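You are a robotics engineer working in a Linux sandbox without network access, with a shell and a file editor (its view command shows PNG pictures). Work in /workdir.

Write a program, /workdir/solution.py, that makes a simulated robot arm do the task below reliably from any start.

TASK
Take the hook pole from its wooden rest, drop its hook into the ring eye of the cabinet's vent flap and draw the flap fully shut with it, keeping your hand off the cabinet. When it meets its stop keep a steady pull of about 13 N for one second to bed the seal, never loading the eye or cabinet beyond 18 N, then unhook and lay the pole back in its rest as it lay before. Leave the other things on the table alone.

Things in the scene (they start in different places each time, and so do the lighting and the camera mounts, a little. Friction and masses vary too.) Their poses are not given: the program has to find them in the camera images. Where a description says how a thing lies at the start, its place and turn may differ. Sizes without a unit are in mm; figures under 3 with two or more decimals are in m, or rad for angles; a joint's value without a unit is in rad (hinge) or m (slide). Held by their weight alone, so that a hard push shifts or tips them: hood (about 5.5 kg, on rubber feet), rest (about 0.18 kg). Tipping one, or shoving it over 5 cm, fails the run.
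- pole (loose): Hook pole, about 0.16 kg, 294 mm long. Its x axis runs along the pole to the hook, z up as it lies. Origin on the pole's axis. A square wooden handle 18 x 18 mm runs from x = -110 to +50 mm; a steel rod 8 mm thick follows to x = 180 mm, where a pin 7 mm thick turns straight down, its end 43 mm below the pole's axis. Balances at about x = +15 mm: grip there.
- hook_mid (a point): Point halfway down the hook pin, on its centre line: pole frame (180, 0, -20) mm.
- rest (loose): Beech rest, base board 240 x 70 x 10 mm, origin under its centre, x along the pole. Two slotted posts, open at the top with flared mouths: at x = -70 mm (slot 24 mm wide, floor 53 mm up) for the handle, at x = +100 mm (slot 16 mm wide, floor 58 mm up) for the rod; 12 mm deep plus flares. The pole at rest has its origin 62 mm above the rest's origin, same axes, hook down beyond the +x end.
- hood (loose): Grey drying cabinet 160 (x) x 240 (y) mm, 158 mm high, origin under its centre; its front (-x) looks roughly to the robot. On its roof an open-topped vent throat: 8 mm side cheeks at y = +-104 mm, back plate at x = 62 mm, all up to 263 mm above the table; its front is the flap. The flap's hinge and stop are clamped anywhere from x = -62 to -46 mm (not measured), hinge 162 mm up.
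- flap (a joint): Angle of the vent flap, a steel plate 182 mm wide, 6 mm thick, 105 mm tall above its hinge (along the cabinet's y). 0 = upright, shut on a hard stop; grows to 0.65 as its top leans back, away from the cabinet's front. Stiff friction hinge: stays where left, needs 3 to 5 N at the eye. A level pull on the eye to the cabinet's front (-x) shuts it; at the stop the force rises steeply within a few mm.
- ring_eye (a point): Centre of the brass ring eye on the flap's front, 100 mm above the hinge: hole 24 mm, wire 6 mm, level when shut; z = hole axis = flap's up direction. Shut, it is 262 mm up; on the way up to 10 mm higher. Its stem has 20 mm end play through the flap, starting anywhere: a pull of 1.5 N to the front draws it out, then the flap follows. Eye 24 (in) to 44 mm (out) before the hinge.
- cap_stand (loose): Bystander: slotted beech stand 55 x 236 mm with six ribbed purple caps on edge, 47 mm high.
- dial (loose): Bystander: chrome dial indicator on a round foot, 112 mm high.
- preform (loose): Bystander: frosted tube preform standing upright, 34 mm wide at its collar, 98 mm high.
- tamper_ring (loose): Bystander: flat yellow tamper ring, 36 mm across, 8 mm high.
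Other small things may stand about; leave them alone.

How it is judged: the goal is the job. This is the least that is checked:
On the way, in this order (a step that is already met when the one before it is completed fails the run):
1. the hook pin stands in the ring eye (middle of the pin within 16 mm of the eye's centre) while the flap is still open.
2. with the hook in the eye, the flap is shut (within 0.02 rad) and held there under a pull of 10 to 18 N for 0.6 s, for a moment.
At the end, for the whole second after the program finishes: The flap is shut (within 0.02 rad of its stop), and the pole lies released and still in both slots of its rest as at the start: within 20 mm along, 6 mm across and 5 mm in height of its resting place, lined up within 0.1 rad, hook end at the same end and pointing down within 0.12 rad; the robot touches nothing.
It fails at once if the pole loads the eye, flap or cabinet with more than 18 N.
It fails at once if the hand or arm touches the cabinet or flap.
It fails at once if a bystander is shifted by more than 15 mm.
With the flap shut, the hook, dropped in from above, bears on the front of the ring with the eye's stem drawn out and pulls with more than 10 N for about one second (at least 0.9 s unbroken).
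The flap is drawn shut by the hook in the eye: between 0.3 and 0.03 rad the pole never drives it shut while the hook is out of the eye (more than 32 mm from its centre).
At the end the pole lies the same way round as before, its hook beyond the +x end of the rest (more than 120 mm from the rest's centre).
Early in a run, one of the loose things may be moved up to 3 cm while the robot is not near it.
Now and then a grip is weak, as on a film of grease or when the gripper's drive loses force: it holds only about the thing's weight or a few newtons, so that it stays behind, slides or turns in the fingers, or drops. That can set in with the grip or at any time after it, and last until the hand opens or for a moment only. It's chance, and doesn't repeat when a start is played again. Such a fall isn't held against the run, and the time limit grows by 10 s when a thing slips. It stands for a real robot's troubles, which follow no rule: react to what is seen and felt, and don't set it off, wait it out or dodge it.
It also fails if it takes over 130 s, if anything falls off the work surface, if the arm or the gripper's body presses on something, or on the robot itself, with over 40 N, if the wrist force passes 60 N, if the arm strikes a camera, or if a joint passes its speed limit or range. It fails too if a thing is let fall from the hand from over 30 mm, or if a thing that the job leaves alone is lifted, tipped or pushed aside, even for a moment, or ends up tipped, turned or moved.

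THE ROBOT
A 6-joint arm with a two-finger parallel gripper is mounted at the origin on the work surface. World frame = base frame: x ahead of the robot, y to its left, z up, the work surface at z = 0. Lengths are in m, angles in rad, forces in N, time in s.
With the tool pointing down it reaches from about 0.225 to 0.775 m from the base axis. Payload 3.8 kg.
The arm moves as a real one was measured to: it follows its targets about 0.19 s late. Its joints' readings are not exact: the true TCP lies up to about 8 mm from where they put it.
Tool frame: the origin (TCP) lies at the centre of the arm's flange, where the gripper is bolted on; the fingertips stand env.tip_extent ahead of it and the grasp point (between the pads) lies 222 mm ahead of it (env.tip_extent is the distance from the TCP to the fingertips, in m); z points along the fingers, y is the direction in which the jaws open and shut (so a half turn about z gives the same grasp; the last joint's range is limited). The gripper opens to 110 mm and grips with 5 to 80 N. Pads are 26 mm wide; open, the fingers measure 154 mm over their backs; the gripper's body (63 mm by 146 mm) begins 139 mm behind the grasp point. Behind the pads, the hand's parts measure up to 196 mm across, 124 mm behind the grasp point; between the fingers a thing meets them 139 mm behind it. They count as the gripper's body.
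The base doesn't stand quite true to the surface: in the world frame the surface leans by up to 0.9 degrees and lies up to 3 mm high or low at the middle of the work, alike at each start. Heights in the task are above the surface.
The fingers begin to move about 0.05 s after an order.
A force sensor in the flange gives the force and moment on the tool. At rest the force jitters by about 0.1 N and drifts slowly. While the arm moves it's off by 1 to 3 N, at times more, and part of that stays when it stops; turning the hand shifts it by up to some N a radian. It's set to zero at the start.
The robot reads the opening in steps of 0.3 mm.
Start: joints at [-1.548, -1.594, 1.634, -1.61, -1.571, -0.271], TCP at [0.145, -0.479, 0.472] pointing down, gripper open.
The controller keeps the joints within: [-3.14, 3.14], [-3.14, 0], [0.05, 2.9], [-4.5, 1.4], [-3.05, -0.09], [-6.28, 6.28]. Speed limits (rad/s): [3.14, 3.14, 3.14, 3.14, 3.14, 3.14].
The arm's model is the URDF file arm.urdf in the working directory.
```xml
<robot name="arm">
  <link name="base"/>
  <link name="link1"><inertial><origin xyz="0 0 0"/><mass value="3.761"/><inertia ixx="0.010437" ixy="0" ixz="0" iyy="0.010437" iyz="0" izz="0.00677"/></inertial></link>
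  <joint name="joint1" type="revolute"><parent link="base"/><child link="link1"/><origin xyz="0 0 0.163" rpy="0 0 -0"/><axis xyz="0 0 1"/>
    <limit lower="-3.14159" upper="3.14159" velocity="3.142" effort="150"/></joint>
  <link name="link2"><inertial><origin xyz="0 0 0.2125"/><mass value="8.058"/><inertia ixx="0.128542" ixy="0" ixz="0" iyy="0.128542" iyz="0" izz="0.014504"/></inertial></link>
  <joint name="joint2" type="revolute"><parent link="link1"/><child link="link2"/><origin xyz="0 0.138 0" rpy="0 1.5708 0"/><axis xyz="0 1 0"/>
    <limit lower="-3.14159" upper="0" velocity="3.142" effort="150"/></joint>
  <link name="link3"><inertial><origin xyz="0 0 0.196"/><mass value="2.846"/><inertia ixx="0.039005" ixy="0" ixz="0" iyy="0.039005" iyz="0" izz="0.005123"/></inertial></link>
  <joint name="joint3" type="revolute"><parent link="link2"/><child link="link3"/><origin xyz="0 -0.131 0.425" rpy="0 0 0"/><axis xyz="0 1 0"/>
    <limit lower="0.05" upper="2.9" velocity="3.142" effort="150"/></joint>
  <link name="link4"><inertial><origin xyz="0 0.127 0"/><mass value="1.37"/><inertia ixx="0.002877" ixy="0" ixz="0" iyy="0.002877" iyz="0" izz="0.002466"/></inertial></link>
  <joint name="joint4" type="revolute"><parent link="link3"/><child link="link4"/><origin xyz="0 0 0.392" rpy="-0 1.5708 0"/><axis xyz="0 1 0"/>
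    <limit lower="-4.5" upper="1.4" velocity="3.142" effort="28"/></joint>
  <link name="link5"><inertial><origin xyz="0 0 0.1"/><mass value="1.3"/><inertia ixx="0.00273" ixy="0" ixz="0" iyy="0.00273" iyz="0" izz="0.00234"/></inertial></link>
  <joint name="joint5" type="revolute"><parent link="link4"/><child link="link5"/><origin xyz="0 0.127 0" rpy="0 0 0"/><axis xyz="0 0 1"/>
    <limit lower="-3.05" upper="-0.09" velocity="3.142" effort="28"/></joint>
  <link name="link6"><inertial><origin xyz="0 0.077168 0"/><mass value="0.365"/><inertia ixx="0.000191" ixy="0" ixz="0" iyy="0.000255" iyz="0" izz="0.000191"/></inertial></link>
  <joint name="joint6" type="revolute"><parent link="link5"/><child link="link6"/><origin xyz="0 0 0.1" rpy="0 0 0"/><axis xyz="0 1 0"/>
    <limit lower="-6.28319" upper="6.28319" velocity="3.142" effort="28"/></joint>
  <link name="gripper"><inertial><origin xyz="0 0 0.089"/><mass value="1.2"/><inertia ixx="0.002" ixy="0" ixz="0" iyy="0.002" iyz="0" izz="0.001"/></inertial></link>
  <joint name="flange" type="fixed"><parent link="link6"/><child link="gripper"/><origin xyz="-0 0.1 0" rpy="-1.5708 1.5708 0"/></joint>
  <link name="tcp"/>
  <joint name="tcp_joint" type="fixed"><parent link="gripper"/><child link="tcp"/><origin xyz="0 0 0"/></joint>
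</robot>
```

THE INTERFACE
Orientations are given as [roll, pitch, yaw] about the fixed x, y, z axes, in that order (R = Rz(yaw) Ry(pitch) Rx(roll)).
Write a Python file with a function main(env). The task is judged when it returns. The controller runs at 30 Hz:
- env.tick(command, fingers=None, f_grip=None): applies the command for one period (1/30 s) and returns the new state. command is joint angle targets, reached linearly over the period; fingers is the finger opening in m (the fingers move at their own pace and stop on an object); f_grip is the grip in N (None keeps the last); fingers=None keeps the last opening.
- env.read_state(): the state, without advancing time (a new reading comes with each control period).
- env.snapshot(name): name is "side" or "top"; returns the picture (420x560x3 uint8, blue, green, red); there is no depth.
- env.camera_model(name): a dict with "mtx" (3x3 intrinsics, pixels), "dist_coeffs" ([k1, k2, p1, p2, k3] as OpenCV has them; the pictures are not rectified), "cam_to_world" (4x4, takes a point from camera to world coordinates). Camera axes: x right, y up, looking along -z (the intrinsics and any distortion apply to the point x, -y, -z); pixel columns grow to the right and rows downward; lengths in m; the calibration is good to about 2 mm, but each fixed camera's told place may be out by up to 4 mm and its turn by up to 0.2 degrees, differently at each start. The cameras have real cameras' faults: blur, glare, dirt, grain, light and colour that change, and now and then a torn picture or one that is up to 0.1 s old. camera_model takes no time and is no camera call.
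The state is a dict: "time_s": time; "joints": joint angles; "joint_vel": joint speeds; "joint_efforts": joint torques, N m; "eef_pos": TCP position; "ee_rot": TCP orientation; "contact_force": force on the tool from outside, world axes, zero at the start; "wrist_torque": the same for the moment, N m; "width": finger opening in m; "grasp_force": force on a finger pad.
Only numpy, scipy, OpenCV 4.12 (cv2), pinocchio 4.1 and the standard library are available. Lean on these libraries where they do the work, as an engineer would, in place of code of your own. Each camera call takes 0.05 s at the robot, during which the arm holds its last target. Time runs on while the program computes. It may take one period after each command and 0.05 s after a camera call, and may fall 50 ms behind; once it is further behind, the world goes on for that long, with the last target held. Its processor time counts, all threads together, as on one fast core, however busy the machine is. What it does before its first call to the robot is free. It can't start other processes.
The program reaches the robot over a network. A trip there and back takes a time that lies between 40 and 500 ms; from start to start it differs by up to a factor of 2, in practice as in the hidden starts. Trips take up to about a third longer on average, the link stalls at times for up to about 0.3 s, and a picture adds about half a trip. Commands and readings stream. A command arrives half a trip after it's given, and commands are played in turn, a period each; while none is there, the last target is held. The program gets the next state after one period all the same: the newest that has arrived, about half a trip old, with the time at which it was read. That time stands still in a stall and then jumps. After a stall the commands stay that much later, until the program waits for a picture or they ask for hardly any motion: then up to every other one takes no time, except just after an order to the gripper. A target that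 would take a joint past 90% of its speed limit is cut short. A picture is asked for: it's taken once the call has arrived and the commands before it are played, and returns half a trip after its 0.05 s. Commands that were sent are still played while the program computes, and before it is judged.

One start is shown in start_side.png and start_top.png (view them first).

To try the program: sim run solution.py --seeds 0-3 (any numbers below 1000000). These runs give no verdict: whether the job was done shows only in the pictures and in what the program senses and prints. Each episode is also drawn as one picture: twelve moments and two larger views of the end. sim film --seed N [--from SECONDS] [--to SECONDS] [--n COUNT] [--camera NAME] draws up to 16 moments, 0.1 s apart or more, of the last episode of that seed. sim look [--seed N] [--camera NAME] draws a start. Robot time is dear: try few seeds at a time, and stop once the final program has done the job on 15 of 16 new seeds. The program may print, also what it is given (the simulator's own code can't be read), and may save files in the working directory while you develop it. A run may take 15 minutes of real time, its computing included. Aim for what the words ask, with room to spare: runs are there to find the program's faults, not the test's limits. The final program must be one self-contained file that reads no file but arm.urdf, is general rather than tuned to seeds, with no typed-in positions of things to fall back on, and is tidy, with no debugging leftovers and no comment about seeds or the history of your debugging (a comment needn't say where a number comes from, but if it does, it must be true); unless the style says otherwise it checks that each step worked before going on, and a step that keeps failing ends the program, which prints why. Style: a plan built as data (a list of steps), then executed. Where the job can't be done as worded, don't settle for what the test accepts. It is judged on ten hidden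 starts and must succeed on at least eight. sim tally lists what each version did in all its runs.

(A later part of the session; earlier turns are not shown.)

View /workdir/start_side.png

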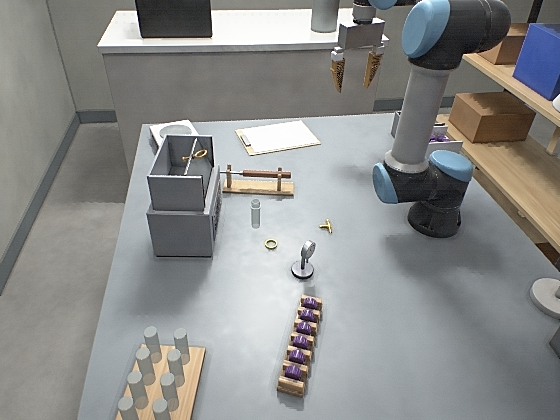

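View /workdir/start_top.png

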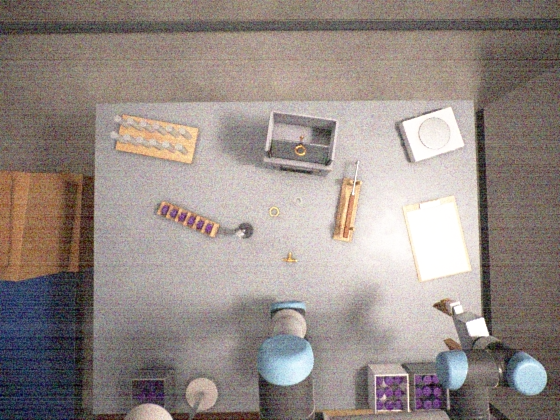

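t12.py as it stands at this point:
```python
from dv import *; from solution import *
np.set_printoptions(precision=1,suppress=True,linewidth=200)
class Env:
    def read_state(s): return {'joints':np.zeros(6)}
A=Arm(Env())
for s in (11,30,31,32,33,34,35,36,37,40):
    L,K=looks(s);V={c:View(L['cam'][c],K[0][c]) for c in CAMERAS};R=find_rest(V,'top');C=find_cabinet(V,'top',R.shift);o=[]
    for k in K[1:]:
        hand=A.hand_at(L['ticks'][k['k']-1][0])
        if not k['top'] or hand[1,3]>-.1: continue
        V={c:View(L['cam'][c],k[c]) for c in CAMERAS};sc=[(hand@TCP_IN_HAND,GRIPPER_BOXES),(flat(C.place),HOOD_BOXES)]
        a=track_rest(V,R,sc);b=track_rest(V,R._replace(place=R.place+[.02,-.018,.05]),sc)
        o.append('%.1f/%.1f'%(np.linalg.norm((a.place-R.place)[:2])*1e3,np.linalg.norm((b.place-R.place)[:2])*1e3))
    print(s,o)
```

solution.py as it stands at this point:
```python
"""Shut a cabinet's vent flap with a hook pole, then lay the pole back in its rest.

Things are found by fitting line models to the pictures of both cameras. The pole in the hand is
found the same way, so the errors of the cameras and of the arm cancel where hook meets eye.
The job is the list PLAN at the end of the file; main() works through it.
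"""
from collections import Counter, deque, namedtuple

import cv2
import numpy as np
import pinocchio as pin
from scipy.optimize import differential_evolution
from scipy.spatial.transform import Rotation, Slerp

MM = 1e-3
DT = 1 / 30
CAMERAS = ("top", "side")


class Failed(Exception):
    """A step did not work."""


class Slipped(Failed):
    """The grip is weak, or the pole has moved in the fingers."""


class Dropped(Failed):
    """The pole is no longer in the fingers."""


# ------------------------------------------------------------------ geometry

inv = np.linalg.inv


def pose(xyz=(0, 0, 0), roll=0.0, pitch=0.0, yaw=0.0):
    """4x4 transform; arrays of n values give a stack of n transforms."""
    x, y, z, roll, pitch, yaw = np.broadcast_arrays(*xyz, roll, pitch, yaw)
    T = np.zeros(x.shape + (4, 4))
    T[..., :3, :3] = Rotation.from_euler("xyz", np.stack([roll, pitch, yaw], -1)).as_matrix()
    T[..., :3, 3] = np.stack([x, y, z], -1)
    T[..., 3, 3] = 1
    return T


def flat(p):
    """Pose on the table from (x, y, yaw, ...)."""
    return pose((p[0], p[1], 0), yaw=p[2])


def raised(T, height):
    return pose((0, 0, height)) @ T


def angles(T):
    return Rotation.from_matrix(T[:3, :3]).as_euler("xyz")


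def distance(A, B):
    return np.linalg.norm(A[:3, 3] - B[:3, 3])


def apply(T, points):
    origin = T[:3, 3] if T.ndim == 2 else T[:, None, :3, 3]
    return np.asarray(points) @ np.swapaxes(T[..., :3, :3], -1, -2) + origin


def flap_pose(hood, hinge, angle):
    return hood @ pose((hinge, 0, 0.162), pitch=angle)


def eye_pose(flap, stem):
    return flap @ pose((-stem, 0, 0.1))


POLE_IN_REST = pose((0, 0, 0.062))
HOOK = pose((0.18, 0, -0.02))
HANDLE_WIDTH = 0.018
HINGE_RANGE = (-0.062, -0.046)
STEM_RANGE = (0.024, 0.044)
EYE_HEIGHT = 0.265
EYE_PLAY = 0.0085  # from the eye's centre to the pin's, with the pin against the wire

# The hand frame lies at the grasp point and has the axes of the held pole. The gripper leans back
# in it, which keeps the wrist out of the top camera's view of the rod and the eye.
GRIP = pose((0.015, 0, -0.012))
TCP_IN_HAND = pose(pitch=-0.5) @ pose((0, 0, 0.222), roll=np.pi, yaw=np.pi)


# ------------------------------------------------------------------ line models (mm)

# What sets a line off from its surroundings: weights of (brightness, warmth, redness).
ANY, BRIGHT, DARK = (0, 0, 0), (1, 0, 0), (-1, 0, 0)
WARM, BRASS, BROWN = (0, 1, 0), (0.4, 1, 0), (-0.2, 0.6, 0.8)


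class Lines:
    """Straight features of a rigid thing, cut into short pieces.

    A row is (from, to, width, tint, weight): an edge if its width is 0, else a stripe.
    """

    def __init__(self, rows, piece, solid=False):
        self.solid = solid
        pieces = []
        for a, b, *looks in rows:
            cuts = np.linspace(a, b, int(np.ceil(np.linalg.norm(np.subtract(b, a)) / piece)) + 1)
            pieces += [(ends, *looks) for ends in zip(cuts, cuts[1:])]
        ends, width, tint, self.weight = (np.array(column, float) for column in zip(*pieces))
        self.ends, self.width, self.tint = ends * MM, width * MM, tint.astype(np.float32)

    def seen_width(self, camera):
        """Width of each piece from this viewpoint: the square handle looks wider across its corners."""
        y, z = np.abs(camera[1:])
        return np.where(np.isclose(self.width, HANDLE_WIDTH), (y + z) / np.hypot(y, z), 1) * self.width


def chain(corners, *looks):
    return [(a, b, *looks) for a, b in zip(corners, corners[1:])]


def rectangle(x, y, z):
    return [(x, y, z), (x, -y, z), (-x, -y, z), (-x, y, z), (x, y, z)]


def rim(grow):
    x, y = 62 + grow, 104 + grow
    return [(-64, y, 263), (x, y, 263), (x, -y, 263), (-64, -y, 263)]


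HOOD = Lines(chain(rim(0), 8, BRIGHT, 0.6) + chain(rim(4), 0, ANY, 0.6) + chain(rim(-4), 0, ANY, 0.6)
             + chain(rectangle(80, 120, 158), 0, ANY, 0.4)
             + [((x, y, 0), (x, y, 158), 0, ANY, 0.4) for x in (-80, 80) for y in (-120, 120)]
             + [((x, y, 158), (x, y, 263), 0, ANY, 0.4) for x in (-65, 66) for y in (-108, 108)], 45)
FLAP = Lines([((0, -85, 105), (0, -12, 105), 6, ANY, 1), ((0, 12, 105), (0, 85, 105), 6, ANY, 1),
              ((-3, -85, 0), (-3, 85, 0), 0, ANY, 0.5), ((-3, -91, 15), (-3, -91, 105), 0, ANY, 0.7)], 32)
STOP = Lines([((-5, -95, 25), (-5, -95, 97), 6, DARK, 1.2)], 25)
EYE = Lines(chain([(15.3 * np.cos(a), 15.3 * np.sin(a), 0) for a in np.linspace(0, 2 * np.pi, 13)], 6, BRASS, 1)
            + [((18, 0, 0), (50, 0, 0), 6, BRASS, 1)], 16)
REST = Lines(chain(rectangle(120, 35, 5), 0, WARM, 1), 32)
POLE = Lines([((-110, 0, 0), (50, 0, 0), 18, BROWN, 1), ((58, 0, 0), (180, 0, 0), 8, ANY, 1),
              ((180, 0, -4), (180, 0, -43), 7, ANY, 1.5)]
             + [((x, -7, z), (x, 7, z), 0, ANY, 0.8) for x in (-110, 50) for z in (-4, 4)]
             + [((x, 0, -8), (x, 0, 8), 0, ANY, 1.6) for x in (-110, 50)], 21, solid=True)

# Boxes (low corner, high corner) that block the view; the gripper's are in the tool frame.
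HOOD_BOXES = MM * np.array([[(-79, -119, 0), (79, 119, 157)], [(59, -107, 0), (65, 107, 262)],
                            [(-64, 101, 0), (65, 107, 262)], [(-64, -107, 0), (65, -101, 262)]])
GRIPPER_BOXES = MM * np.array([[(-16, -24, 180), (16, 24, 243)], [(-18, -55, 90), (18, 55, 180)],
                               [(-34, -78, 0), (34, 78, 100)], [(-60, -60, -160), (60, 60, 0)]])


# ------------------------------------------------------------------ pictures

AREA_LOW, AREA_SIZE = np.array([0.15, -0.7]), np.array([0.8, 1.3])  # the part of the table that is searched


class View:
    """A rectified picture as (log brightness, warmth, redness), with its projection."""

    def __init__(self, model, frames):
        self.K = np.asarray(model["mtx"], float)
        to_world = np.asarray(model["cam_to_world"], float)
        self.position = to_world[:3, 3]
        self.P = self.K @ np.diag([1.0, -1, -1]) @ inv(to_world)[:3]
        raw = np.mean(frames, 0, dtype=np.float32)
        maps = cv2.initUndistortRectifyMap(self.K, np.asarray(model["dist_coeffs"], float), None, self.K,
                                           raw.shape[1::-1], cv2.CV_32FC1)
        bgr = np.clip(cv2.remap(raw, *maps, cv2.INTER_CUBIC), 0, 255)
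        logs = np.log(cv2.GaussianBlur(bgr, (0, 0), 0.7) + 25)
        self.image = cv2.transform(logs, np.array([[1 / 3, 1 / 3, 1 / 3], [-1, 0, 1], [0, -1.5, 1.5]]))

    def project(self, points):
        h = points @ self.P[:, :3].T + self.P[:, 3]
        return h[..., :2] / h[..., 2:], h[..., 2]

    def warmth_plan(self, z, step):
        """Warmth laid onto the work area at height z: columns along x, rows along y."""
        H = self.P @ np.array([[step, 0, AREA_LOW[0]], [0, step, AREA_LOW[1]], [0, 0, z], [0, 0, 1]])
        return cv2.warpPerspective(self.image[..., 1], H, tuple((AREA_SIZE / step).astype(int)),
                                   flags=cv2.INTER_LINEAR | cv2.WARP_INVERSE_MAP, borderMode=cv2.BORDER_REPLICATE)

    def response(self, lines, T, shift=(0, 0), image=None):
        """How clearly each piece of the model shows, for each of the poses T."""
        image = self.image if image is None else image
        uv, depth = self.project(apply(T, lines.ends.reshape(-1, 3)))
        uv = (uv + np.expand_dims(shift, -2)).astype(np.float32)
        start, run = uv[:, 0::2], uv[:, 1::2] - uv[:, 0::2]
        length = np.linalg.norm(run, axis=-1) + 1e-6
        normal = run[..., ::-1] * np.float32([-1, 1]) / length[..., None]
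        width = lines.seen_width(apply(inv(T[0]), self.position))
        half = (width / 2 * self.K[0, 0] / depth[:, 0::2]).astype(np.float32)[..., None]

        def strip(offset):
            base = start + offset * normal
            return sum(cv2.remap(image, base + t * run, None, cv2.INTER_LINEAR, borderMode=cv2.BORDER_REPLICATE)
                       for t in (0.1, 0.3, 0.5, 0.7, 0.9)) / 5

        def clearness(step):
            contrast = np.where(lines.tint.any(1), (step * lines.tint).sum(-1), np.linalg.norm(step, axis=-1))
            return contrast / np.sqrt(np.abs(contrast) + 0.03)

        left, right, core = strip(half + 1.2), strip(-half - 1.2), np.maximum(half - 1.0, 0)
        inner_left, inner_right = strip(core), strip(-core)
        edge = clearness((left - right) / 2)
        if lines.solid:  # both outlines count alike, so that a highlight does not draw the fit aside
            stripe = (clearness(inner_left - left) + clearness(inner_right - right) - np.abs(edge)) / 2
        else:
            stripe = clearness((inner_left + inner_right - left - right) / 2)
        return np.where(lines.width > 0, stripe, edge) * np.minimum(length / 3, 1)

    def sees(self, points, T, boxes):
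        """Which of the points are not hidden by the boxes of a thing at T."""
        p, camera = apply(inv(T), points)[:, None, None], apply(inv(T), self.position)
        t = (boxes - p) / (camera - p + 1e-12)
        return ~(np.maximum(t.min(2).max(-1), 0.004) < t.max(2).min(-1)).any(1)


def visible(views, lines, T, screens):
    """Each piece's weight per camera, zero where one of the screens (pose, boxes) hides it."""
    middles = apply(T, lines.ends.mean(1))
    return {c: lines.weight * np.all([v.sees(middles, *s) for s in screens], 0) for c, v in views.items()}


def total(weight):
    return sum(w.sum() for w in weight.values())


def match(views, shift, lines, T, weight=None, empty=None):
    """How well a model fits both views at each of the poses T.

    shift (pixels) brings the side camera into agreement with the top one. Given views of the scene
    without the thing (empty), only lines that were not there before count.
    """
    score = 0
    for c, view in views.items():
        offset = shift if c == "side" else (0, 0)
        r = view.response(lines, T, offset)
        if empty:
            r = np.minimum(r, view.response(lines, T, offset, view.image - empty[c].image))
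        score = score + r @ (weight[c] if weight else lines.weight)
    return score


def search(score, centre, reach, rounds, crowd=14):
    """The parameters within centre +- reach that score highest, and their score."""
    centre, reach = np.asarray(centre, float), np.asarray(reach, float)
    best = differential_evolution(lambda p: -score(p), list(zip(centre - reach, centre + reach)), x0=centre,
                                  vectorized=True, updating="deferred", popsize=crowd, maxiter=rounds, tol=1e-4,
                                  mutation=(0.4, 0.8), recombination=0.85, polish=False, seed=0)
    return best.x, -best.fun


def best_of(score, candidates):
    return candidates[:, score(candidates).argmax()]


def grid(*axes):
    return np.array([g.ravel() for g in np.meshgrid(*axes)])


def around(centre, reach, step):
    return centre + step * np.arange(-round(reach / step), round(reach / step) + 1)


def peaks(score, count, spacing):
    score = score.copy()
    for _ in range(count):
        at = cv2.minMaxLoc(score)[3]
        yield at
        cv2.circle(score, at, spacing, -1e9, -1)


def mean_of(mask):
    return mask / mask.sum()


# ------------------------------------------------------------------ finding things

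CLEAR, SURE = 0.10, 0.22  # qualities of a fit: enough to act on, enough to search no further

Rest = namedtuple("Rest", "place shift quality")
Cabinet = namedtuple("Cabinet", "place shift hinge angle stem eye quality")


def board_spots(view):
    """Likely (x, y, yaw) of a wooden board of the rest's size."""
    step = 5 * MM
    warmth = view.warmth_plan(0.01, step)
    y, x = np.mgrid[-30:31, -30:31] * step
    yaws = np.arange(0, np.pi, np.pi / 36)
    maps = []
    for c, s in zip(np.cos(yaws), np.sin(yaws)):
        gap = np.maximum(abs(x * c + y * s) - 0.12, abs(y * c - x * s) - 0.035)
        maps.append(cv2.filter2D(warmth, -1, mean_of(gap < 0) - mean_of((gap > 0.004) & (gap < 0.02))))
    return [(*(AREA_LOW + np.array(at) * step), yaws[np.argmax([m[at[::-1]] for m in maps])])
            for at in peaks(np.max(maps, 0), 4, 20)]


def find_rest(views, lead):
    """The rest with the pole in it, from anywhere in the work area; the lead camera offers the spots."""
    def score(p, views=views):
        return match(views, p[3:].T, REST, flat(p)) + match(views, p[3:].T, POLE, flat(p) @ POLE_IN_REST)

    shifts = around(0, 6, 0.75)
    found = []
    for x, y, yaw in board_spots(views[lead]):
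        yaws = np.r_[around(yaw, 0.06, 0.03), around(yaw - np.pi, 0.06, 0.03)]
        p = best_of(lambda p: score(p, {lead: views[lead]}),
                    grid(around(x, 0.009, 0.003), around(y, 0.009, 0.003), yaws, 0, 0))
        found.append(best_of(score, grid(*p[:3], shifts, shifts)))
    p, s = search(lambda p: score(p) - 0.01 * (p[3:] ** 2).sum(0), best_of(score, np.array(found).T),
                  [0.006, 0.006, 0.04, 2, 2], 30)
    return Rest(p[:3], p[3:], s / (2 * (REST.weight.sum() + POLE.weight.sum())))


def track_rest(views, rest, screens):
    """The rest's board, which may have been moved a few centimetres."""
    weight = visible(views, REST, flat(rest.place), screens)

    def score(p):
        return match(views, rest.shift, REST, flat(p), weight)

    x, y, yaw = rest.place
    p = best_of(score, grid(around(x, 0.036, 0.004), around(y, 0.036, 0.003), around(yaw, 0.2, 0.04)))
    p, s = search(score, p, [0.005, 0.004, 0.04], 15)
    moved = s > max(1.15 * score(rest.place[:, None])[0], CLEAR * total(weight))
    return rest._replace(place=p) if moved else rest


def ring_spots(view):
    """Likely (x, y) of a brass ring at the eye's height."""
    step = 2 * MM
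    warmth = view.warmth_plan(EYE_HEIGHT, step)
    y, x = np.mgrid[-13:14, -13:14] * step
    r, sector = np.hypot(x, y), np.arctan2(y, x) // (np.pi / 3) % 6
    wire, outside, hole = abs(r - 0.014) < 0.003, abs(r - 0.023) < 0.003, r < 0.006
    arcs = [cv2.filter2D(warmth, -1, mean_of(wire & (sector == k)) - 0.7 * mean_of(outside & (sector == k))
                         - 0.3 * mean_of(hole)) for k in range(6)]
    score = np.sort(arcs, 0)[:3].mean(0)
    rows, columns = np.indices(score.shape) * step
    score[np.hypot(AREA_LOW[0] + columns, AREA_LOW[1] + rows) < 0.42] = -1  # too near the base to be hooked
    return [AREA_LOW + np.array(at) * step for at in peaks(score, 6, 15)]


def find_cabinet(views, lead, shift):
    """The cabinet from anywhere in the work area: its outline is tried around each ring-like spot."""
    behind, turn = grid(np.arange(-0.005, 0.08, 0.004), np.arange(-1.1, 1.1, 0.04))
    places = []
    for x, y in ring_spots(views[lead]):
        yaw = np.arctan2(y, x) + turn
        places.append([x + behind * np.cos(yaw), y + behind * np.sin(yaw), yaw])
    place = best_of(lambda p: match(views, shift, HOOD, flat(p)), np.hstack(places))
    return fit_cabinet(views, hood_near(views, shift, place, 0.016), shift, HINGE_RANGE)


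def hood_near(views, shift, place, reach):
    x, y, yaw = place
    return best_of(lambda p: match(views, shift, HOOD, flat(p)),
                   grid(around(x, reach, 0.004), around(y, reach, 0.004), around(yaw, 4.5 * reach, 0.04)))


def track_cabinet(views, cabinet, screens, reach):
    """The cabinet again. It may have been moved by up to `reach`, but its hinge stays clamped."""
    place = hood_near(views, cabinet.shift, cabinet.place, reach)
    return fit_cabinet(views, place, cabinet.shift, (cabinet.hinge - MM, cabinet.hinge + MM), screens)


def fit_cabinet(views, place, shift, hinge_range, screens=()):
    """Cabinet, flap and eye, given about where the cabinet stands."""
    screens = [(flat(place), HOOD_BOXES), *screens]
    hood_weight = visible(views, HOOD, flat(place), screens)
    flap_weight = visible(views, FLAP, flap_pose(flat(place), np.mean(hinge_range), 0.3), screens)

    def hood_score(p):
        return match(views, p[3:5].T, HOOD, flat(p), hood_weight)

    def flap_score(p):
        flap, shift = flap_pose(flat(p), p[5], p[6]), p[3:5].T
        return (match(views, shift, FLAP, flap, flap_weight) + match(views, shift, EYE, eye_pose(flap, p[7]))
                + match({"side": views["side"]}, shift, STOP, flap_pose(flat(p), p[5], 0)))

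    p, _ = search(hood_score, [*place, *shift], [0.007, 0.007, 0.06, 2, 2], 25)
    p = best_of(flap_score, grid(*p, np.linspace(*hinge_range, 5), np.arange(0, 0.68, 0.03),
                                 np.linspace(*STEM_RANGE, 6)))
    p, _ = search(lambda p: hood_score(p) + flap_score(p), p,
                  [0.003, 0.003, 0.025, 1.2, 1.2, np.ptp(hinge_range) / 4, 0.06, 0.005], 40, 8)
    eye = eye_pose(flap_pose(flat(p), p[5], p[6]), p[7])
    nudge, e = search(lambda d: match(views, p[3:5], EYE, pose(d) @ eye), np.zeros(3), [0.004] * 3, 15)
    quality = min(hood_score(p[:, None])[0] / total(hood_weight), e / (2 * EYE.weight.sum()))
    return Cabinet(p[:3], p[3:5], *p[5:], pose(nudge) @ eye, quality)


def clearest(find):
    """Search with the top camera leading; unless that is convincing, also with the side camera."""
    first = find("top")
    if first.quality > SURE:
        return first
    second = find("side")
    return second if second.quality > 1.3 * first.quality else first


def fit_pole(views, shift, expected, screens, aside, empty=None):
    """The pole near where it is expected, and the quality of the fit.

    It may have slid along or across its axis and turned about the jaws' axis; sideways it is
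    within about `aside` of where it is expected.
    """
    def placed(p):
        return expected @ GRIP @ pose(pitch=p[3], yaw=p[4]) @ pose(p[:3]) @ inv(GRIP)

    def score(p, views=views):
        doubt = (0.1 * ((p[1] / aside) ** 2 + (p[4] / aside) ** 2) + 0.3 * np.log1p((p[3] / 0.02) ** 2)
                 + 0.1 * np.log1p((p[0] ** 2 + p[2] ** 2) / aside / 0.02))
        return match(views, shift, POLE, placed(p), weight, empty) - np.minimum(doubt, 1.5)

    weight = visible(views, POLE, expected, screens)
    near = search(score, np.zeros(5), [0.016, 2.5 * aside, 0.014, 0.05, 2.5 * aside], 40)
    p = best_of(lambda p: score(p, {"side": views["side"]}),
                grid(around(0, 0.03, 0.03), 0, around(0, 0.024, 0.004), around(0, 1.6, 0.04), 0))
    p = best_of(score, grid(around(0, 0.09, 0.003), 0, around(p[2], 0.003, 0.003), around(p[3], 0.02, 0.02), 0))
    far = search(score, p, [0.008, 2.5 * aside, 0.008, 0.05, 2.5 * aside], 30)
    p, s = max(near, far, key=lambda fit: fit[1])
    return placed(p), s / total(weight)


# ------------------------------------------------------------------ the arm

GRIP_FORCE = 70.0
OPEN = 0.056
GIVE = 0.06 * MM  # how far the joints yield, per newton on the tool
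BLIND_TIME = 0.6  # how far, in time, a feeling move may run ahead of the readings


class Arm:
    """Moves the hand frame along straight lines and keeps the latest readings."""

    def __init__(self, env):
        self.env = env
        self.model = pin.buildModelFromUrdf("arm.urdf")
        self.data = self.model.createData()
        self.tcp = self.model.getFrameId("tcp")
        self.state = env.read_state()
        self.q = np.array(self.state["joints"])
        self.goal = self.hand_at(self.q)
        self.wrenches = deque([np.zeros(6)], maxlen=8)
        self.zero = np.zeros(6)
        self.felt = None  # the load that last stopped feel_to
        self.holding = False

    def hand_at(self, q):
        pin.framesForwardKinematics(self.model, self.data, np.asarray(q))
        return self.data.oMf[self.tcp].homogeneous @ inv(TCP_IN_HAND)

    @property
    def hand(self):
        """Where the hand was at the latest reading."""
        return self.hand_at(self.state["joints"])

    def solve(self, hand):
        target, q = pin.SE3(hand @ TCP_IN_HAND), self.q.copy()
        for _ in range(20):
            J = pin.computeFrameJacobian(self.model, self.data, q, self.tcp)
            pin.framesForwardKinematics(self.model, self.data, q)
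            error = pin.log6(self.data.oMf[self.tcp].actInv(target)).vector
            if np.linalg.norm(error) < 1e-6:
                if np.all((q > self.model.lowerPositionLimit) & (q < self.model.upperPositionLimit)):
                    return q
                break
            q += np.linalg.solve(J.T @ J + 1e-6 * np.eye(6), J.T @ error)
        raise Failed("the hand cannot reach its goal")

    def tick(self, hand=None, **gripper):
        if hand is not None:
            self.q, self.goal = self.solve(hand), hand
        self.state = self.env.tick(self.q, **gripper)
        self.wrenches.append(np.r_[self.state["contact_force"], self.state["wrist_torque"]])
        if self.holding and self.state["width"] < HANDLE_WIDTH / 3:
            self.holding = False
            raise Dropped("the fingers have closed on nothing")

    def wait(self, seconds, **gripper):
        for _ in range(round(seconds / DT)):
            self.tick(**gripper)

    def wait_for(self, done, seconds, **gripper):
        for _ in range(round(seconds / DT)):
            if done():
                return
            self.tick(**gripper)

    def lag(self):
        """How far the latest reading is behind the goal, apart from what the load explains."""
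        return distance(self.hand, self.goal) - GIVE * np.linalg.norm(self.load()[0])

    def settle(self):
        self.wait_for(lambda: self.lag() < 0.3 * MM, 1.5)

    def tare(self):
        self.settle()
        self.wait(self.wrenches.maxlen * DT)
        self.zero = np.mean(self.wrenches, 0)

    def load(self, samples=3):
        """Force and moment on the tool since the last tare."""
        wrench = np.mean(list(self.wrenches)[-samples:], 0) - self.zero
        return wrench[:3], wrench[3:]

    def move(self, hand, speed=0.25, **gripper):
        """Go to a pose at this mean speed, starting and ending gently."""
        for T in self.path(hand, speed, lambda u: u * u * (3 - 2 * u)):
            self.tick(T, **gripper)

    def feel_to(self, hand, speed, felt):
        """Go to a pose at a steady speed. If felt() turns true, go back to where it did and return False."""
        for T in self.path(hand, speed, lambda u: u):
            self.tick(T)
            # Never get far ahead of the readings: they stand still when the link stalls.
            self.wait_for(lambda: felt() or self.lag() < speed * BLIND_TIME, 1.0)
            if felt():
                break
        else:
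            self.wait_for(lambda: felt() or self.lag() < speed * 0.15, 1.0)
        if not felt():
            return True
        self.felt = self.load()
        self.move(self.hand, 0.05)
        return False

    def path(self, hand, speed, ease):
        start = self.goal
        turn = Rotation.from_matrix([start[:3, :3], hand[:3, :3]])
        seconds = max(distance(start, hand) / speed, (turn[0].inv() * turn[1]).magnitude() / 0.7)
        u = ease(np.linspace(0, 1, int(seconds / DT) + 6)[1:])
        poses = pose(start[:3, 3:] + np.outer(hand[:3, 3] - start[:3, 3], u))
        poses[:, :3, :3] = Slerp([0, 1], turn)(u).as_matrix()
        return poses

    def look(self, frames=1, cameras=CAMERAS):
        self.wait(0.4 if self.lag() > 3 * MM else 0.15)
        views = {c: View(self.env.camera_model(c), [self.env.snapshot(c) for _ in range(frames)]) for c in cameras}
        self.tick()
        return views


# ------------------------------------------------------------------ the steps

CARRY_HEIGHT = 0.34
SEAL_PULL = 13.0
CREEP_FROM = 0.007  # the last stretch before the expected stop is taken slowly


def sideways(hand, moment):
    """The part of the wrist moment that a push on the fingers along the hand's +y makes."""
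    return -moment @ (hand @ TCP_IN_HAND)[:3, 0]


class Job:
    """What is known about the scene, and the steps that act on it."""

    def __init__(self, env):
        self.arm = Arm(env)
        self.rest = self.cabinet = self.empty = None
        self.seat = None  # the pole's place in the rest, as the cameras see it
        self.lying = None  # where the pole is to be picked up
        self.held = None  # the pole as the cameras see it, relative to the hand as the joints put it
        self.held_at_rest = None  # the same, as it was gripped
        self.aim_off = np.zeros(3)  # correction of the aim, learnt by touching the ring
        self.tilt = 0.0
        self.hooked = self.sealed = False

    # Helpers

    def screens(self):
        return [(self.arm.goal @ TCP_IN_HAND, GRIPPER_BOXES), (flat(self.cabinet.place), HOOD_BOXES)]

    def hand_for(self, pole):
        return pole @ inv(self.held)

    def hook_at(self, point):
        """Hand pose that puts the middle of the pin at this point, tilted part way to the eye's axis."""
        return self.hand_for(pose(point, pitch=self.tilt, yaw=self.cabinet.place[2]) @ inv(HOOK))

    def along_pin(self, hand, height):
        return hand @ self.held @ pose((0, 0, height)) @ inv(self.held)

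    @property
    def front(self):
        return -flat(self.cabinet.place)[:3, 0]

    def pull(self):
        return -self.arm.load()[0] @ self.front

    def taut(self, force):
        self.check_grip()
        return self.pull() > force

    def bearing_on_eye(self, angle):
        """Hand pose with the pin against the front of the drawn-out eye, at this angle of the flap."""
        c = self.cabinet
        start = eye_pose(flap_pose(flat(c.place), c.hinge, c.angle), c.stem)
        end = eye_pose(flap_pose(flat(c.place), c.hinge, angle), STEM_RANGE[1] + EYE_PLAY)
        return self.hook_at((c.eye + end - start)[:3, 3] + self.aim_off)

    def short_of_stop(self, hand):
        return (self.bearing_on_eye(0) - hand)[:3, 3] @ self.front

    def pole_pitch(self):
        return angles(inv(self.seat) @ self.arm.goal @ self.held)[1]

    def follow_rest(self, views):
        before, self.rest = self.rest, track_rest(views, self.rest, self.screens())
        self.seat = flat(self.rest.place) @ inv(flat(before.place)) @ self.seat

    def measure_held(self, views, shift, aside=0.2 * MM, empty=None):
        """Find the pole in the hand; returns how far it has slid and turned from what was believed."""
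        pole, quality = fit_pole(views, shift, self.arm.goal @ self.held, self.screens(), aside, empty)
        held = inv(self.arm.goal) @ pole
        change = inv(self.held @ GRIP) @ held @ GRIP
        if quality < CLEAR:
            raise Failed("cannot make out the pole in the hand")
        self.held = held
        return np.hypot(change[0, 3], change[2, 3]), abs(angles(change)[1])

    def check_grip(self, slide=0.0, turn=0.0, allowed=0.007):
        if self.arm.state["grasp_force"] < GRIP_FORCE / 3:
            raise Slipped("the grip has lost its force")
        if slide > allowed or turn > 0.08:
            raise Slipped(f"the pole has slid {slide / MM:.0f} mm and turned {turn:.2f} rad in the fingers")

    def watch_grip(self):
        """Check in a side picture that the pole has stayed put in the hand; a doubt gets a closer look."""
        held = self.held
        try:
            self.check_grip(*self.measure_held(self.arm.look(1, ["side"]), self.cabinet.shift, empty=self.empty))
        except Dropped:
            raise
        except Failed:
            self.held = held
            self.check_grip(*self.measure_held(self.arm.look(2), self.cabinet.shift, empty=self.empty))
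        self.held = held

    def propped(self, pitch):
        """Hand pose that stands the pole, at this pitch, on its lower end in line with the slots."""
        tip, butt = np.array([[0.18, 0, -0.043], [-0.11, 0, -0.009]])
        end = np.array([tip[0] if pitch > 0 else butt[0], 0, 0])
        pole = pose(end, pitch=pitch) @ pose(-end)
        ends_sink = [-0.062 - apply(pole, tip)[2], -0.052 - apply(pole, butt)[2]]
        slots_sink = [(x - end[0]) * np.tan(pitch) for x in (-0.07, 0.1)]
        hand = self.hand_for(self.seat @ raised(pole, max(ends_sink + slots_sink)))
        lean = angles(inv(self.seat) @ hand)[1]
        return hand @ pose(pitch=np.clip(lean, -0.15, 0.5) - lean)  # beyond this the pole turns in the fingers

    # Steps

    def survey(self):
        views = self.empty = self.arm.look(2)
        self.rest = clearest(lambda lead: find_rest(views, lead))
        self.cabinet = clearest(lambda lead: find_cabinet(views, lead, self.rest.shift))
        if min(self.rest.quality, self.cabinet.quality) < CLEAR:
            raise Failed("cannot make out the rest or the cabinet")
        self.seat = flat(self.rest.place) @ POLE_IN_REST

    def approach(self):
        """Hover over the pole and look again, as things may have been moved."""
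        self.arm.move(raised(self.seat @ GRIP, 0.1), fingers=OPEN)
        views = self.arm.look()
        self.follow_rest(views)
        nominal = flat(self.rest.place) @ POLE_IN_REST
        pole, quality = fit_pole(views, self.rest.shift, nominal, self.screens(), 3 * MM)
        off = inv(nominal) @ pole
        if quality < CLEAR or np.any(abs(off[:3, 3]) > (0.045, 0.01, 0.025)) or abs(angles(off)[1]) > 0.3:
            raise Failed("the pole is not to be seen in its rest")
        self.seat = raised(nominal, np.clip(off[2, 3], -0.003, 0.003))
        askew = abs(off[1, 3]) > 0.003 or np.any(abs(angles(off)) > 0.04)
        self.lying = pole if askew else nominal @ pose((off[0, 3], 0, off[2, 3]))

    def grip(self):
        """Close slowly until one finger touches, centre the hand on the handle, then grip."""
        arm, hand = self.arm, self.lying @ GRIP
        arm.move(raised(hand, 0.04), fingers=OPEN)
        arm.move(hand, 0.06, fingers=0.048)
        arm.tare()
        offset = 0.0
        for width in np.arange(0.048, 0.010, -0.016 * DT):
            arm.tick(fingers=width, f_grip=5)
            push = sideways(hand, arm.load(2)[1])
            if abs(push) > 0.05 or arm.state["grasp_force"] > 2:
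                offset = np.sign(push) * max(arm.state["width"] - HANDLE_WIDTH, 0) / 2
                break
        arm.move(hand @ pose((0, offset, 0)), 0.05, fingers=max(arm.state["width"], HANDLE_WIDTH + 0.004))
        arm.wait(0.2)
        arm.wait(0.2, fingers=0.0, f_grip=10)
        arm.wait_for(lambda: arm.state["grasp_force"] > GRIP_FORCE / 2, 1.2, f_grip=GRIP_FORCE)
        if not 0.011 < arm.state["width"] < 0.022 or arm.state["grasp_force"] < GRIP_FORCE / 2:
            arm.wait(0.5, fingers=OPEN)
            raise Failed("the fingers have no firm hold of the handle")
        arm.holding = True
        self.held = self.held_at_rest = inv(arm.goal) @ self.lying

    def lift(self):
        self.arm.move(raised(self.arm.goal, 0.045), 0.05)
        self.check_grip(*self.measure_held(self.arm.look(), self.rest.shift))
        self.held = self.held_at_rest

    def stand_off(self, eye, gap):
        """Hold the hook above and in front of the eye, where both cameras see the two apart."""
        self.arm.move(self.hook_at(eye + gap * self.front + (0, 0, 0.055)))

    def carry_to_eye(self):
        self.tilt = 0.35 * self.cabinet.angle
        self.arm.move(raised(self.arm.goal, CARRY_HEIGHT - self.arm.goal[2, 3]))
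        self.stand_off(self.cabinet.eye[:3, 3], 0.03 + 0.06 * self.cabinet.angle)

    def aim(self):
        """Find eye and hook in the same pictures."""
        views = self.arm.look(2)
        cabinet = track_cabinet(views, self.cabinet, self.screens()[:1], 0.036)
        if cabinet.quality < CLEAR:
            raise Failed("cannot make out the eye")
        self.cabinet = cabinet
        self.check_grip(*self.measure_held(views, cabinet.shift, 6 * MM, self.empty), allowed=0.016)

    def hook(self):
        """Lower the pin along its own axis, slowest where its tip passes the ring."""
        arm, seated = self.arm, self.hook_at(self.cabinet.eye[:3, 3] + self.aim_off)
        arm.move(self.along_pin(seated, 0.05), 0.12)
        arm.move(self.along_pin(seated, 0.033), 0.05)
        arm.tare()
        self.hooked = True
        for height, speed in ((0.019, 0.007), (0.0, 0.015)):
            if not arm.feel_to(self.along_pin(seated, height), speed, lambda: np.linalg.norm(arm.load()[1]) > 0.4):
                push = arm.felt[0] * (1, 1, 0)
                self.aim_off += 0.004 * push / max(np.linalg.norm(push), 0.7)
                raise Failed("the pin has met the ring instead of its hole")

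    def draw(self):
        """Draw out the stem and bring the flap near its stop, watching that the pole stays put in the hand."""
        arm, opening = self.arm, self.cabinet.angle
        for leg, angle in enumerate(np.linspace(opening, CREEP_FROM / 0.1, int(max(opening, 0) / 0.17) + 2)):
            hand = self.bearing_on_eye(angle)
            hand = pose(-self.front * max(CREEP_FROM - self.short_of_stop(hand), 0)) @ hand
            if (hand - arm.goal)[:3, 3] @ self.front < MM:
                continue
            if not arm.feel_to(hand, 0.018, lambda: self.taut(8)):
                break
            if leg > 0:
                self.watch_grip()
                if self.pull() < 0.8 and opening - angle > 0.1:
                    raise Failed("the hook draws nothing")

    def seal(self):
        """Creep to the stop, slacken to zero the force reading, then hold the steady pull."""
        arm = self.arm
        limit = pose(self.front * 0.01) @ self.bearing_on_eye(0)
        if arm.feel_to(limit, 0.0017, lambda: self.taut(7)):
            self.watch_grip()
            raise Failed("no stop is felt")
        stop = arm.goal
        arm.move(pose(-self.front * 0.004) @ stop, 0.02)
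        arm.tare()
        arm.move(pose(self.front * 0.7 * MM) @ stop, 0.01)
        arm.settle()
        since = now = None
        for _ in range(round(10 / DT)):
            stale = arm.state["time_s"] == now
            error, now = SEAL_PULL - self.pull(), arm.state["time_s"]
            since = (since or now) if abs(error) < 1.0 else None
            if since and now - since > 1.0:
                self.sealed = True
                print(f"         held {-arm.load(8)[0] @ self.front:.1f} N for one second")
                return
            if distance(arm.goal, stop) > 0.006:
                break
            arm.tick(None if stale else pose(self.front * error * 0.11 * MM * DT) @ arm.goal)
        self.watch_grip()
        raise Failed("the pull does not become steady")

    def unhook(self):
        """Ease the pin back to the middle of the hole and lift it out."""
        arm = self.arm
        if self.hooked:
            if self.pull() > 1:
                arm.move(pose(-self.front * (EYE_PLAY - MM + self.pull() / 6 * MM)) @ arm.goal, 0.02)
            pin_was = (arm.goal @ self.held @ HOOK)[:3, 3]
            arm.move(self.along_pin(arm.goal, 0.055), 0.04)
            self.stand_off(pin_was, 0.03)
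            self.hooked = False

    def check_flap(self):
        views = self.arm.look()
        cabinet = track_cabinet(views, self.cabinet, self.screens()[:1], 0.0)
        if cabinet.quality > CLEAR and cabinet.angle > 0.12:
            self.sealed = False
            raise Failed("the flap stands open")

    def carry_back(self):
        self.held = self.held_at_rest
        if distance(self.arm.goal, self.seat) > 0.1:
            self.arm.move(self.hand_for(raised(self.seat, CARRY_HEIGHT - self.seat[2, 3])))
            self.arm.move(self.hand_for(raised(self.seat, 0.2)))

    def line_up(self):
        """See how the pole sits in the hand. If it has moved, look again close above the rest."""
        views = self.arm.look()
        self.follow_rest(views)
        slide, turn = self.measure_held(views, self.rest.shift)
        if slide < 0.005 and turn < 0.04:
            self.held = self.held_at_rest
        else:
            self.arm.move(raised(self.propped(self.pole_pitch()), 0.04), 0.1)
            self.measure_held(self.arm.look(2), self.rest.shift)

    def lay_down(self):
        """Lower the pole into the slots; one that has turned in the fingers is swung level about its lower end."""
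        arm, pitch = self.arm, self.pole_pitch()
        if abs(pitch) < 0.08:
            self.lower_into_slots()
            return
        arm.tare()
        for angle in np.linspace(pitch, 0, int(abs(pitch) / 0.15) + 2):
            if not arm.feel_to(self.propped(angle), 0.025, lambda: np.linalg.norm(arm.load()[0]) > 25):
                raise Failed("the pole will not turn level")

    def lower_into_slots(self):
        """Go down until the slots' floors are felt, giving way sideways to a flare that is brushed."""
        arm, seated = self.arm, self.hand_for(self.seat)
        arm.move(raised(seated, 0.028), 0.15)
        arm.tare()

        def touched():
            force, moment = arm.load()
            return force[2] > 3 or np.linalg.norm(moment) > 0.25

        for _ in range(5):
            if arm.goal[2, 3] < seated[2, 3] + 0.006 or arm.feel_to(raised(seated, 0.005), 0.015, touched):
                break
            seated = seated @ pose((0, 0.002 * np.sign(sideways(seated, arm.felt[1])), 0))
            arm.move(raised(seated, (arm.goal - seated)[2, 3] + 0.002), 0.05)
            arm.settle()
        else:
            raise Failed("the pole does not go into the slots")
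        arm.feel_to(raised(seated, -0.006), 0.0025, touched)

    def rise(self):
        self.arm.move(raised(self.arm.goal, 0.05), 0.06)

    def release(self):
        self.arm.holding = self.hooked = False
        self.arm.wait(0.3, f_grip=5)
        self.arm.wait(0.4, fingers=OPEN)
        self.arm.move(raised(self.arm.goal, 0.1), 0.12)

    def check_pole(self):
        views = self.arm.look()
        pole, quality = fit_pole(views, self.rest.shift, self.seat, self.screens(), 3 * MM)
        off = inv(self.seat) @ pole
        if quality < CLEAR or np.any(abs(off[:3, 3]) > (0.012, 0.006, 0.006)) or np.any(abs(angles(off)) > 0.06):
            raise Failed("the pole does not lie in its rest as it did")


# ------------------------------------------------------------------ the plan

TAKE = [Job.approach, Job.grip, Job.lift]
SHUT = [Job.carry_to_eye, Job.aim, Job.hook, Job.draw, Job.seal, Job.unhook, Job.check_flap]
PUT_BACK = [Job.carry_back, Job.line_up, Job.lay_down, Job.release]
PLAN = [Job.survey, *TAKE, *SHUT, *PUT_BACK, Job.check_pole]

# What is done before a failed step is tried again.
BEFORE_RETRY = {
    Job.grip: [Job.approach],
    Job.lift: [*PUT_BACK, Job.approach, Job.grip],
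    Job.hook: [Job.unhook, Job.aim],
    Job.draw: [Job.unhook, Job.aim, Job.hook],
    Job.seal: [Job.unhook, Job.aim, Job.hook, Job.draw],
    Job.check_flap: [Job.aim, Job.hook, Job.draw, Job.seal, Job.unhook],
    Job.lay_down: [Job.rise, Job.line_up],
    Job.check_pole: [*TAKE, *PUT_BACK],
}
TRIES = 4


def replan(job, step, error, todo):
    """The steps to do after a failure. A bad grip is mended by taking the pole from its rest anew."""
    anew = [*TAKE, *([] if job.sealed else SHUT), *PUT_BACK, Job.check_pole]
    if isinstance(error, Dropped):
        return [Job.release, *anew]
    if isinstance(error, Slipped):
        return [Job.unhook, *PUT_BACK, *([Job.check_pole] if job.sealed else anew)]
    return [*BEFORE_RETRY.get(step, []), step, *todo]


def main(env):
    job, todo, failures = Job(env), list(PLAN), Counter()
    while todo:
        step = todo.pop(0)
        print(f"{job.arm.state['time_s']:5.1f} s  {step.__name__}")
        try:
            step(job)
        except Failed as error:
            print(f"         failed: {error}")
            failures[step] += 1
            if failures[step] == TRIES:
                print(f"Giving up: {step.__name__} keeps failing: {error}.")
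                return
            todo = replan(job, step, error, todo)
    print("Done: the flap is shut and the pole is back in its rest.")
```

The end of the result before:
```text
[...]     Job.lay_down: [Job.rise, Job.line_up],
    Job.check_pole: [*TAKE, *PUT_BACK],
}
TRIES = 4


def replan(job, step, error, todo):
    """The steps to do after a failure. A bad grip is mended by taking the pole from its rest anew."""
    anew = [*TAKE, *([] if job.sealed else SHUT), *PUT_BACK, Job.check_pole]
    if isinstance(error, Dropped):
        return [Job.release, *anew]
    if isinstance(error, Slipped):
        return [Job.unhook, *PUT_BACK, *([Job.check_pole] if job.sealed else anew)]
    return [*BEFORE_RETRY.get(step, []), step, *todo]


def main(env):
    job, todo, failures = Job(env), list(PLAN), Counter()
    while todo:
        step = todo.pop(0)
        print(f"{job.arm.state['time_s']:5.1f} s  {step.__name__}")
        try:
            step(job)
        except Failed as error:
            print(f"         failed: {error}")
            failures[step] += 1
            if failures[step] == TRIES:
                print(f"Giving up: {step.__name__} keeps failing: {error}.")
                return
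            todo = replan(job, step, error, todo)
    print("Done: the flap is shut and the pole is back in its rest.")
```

```bash
cd /workdir; python3 - <<'E'
s=open('solution.py').read()
def rep(a,b):
    global s
    assert s.count(a)==1,(s.count(a),a); s=s.replace(a,b)
def block(a,b,new):
    global s
    i=s.index(a);j=s.index(b,i) if b else len(s);s=s[:i]+new+s[j:]
block("def track_rest","def ring_spots",'''def track_rest(views, rest, screens, laden):
    """The rest again, with or without the pole in it. It may have been moved a few centimetres."""
    parts = [(REST, np.eye(4)), (POLE, POLE_IN_REST)] if laden else [(REST, np.eye(4))]
    weights = [visible(views, lines, flat(rest.place) @ T, screens) for lines, T in parts]

    def score(p):
        return sum(match(views, rest.shift, lines, flat(p) @ T, w) for (lines, T), w in zip(parts, weights))

    x, y, yaw = rest.place
    p = best_of(score, grid(around(x, 0.036, 0.006), around(y, 0.036, 0.003), around(yaw, 0.2, 0.04)))
    p, s = search(score, p, [0.007, 0.004, 0.04], 15)
    moved = s > max(1.2 * score(rest.place[:, None])[0], CLEAR * sum(map(total, weights)))
    return rest._replace(place=p) if moved else rest


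''')
rep("def follow_rest(self, views):","def follow_rest(self, views, laden):")
rep("self.rest, self.screens())","self.rest, self.screens(), laden)")
rep("self.follow_rest(views)\n        nominal","self.follow_rest(views, laden=True)\n        nominal")
rep("self.follow_rest(views)\n        slide","self.follow_rest(views, laden=False)\n        slide")
rep("self.pull() / 6 * MM","self.pull() * STRETCH")
rep("CREEP_FROM = ","STRETCH = 0.16 * MM  # how far arm, pole and flap yield together, per newton of pull\nCREEP_FROM = ")
rep('''an edge if its width is 0, else a stripe.
''','''an edge if its width is 0, else a stripe.
    The stripes of a solid thing are matched by their two outlines.
''')
open('solution.py','w').write(s)
t=open('t12.py').read().replace("sc)","sc,hand[2,3]<.17 and hand[2,3]>.13 and k['st']['width']>.03)");open('t12.py','w').write(t)
E
python3 t12.py; sim run solution.py --seeds 100-107 > f1.txt; grep -vE "^ +[0-9.]+ s  |printed" f1.txt
```

```text
11 ['0.0/0.8', '0.0/4.5']
30 ['0.0/0.4', '0.0/3.5', '0.0/1.5', '0.0/2.3']
31 ['0.0/0.7', '0.0/1.8', '0.0/4.6', '0.0/1.3']
32 ['0.0/1.7', '0.0/1.7', '0.0/0.9', '0.0/0.9', '0.0/0.5']
33 ['0.0/0.8', '0.0/2.3', '0.0/2.8', '0.0/2.8', '0.0/2.2']
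34 ['0.0/0.6', '0.0/6.6', '0.0/3.3', '0.0/0.4']
35 ['0.0/0.5', '0.0/2.9', '0.0/3.2', '0.0/0.9']
36 ['0.0/1.0', '0.0/1.9', '0.0/2.5', '0.0/0.2']
37 ['0.0/0.8', '0.0/5.9', '0.0/1.2', '0.0/1.9']
40 ['0.0/0.1', '0.0/2.3', '0.0/2.8', '0.0/3.3', '0.0/4.6', '0.0/2.2', '0.0/2.9', '0.0/1.7']
seed 100: ran (63.37 s, 4.3 s of it while the program computed)
  peaks (forces smoothed over 0.04 s; joint_speed as a share of its limit): {'wrist_N': 13.88, 'joint_speed': 0.55}
             held 12.5 N for one second
    Done: the flap is shut and the pole is back in its rest.
seed 101: ran (67.08 s, 4.22 s of it while the program computed)
  peaks (forces smoothed over 0.04 s; joint_speed as a share of its limit): {'wrist_N': 15.01, 'joint_speed': 0.35}
             held 12.9 N for one second
    Done: the flap is shut and the pole is back in its rest.
seed 102: ran (69.86 s, 4.56 s of it while the program computed)
  peaks (forces smoothed over 0.04 s; joint_speed as a share of its limit): {'wrist_N': 14.41, 'joint_speed': 0.31}
             held 13.1 N for one second
    Done: the flap is shut and the pole is back in its rest.
seed 103: ran (72.7 s, 4.38 s of it while the program computed)
  peaks (forces smoothed over 0.04 s; joint_speed as a share of its limit): {'wrist_N': 14.59, 'joint_speed': 0.28}
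             held 12.9 N for one second
    Done: the flap is shut and the pole is back in its rest.
seed 104: ran (66.07 s, 4.98 s of it while the program computed)
  peaks (forces smoothed over 0.04 s; joint_speed as a share of its limit): {'wrist_N': 14.37, 'joint_speed': 0.34}
             held 12.7 N for one second
    Done: the flap is shut and the pole is back in its rest.
seed 105: ran (74.28 s, 4.72 s of it while the program computed)
  peaks (forces smoothed over 0.04 s; joint_speed as a share of its limit): {'wrist_N': 14.71, 'joint_speed': 0.28}
             held 13.2 N for one second
    Done: the flap is shut and the pole is back in its rest.
seed 106: ran (66.68 s, 4.53 s of it while the program computed)
  peaks (forces smoothed over 0.04 s; joint_speed as a share of its limit): {'wrist_N': 14.03, 'joint_speed': 0.29}
             held 12.7 N for one second
    Done: the flap is shut and the pole is back in its rest.
seed 107: ran (63.82 s, 4.54 s of it while the program computed)
  peaks (forces smoothed over 0.04 s; joint_speed as a share of its limit): {'wrist_N': 13.58, 'joint_speed': 0.28}
             held 13.0 N for one second
    Done: the flap is shut and the pole is back in its rest.
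seed 100 drawn, picture: /workdir/pics/film_45_100.png
seed 101 drawn, picture: /workdir/pics/film_45_101.png
seed 102 drawn, picture: /workdir/pics/film_45_102.png
seed 103 drawn, picture: /workdir/pics/film_45_103.png
seed 104 drawn, picture: /workdir/pics/film_45_104.png
seed 105 drawn, picture: /workdir/pics/film_45_105.png
seed 106 drawn, picture: /workdir/pics/film_45_106.png
seed 107 drawn, picture: /workdir/pics/film_45_107.png
8 run
```

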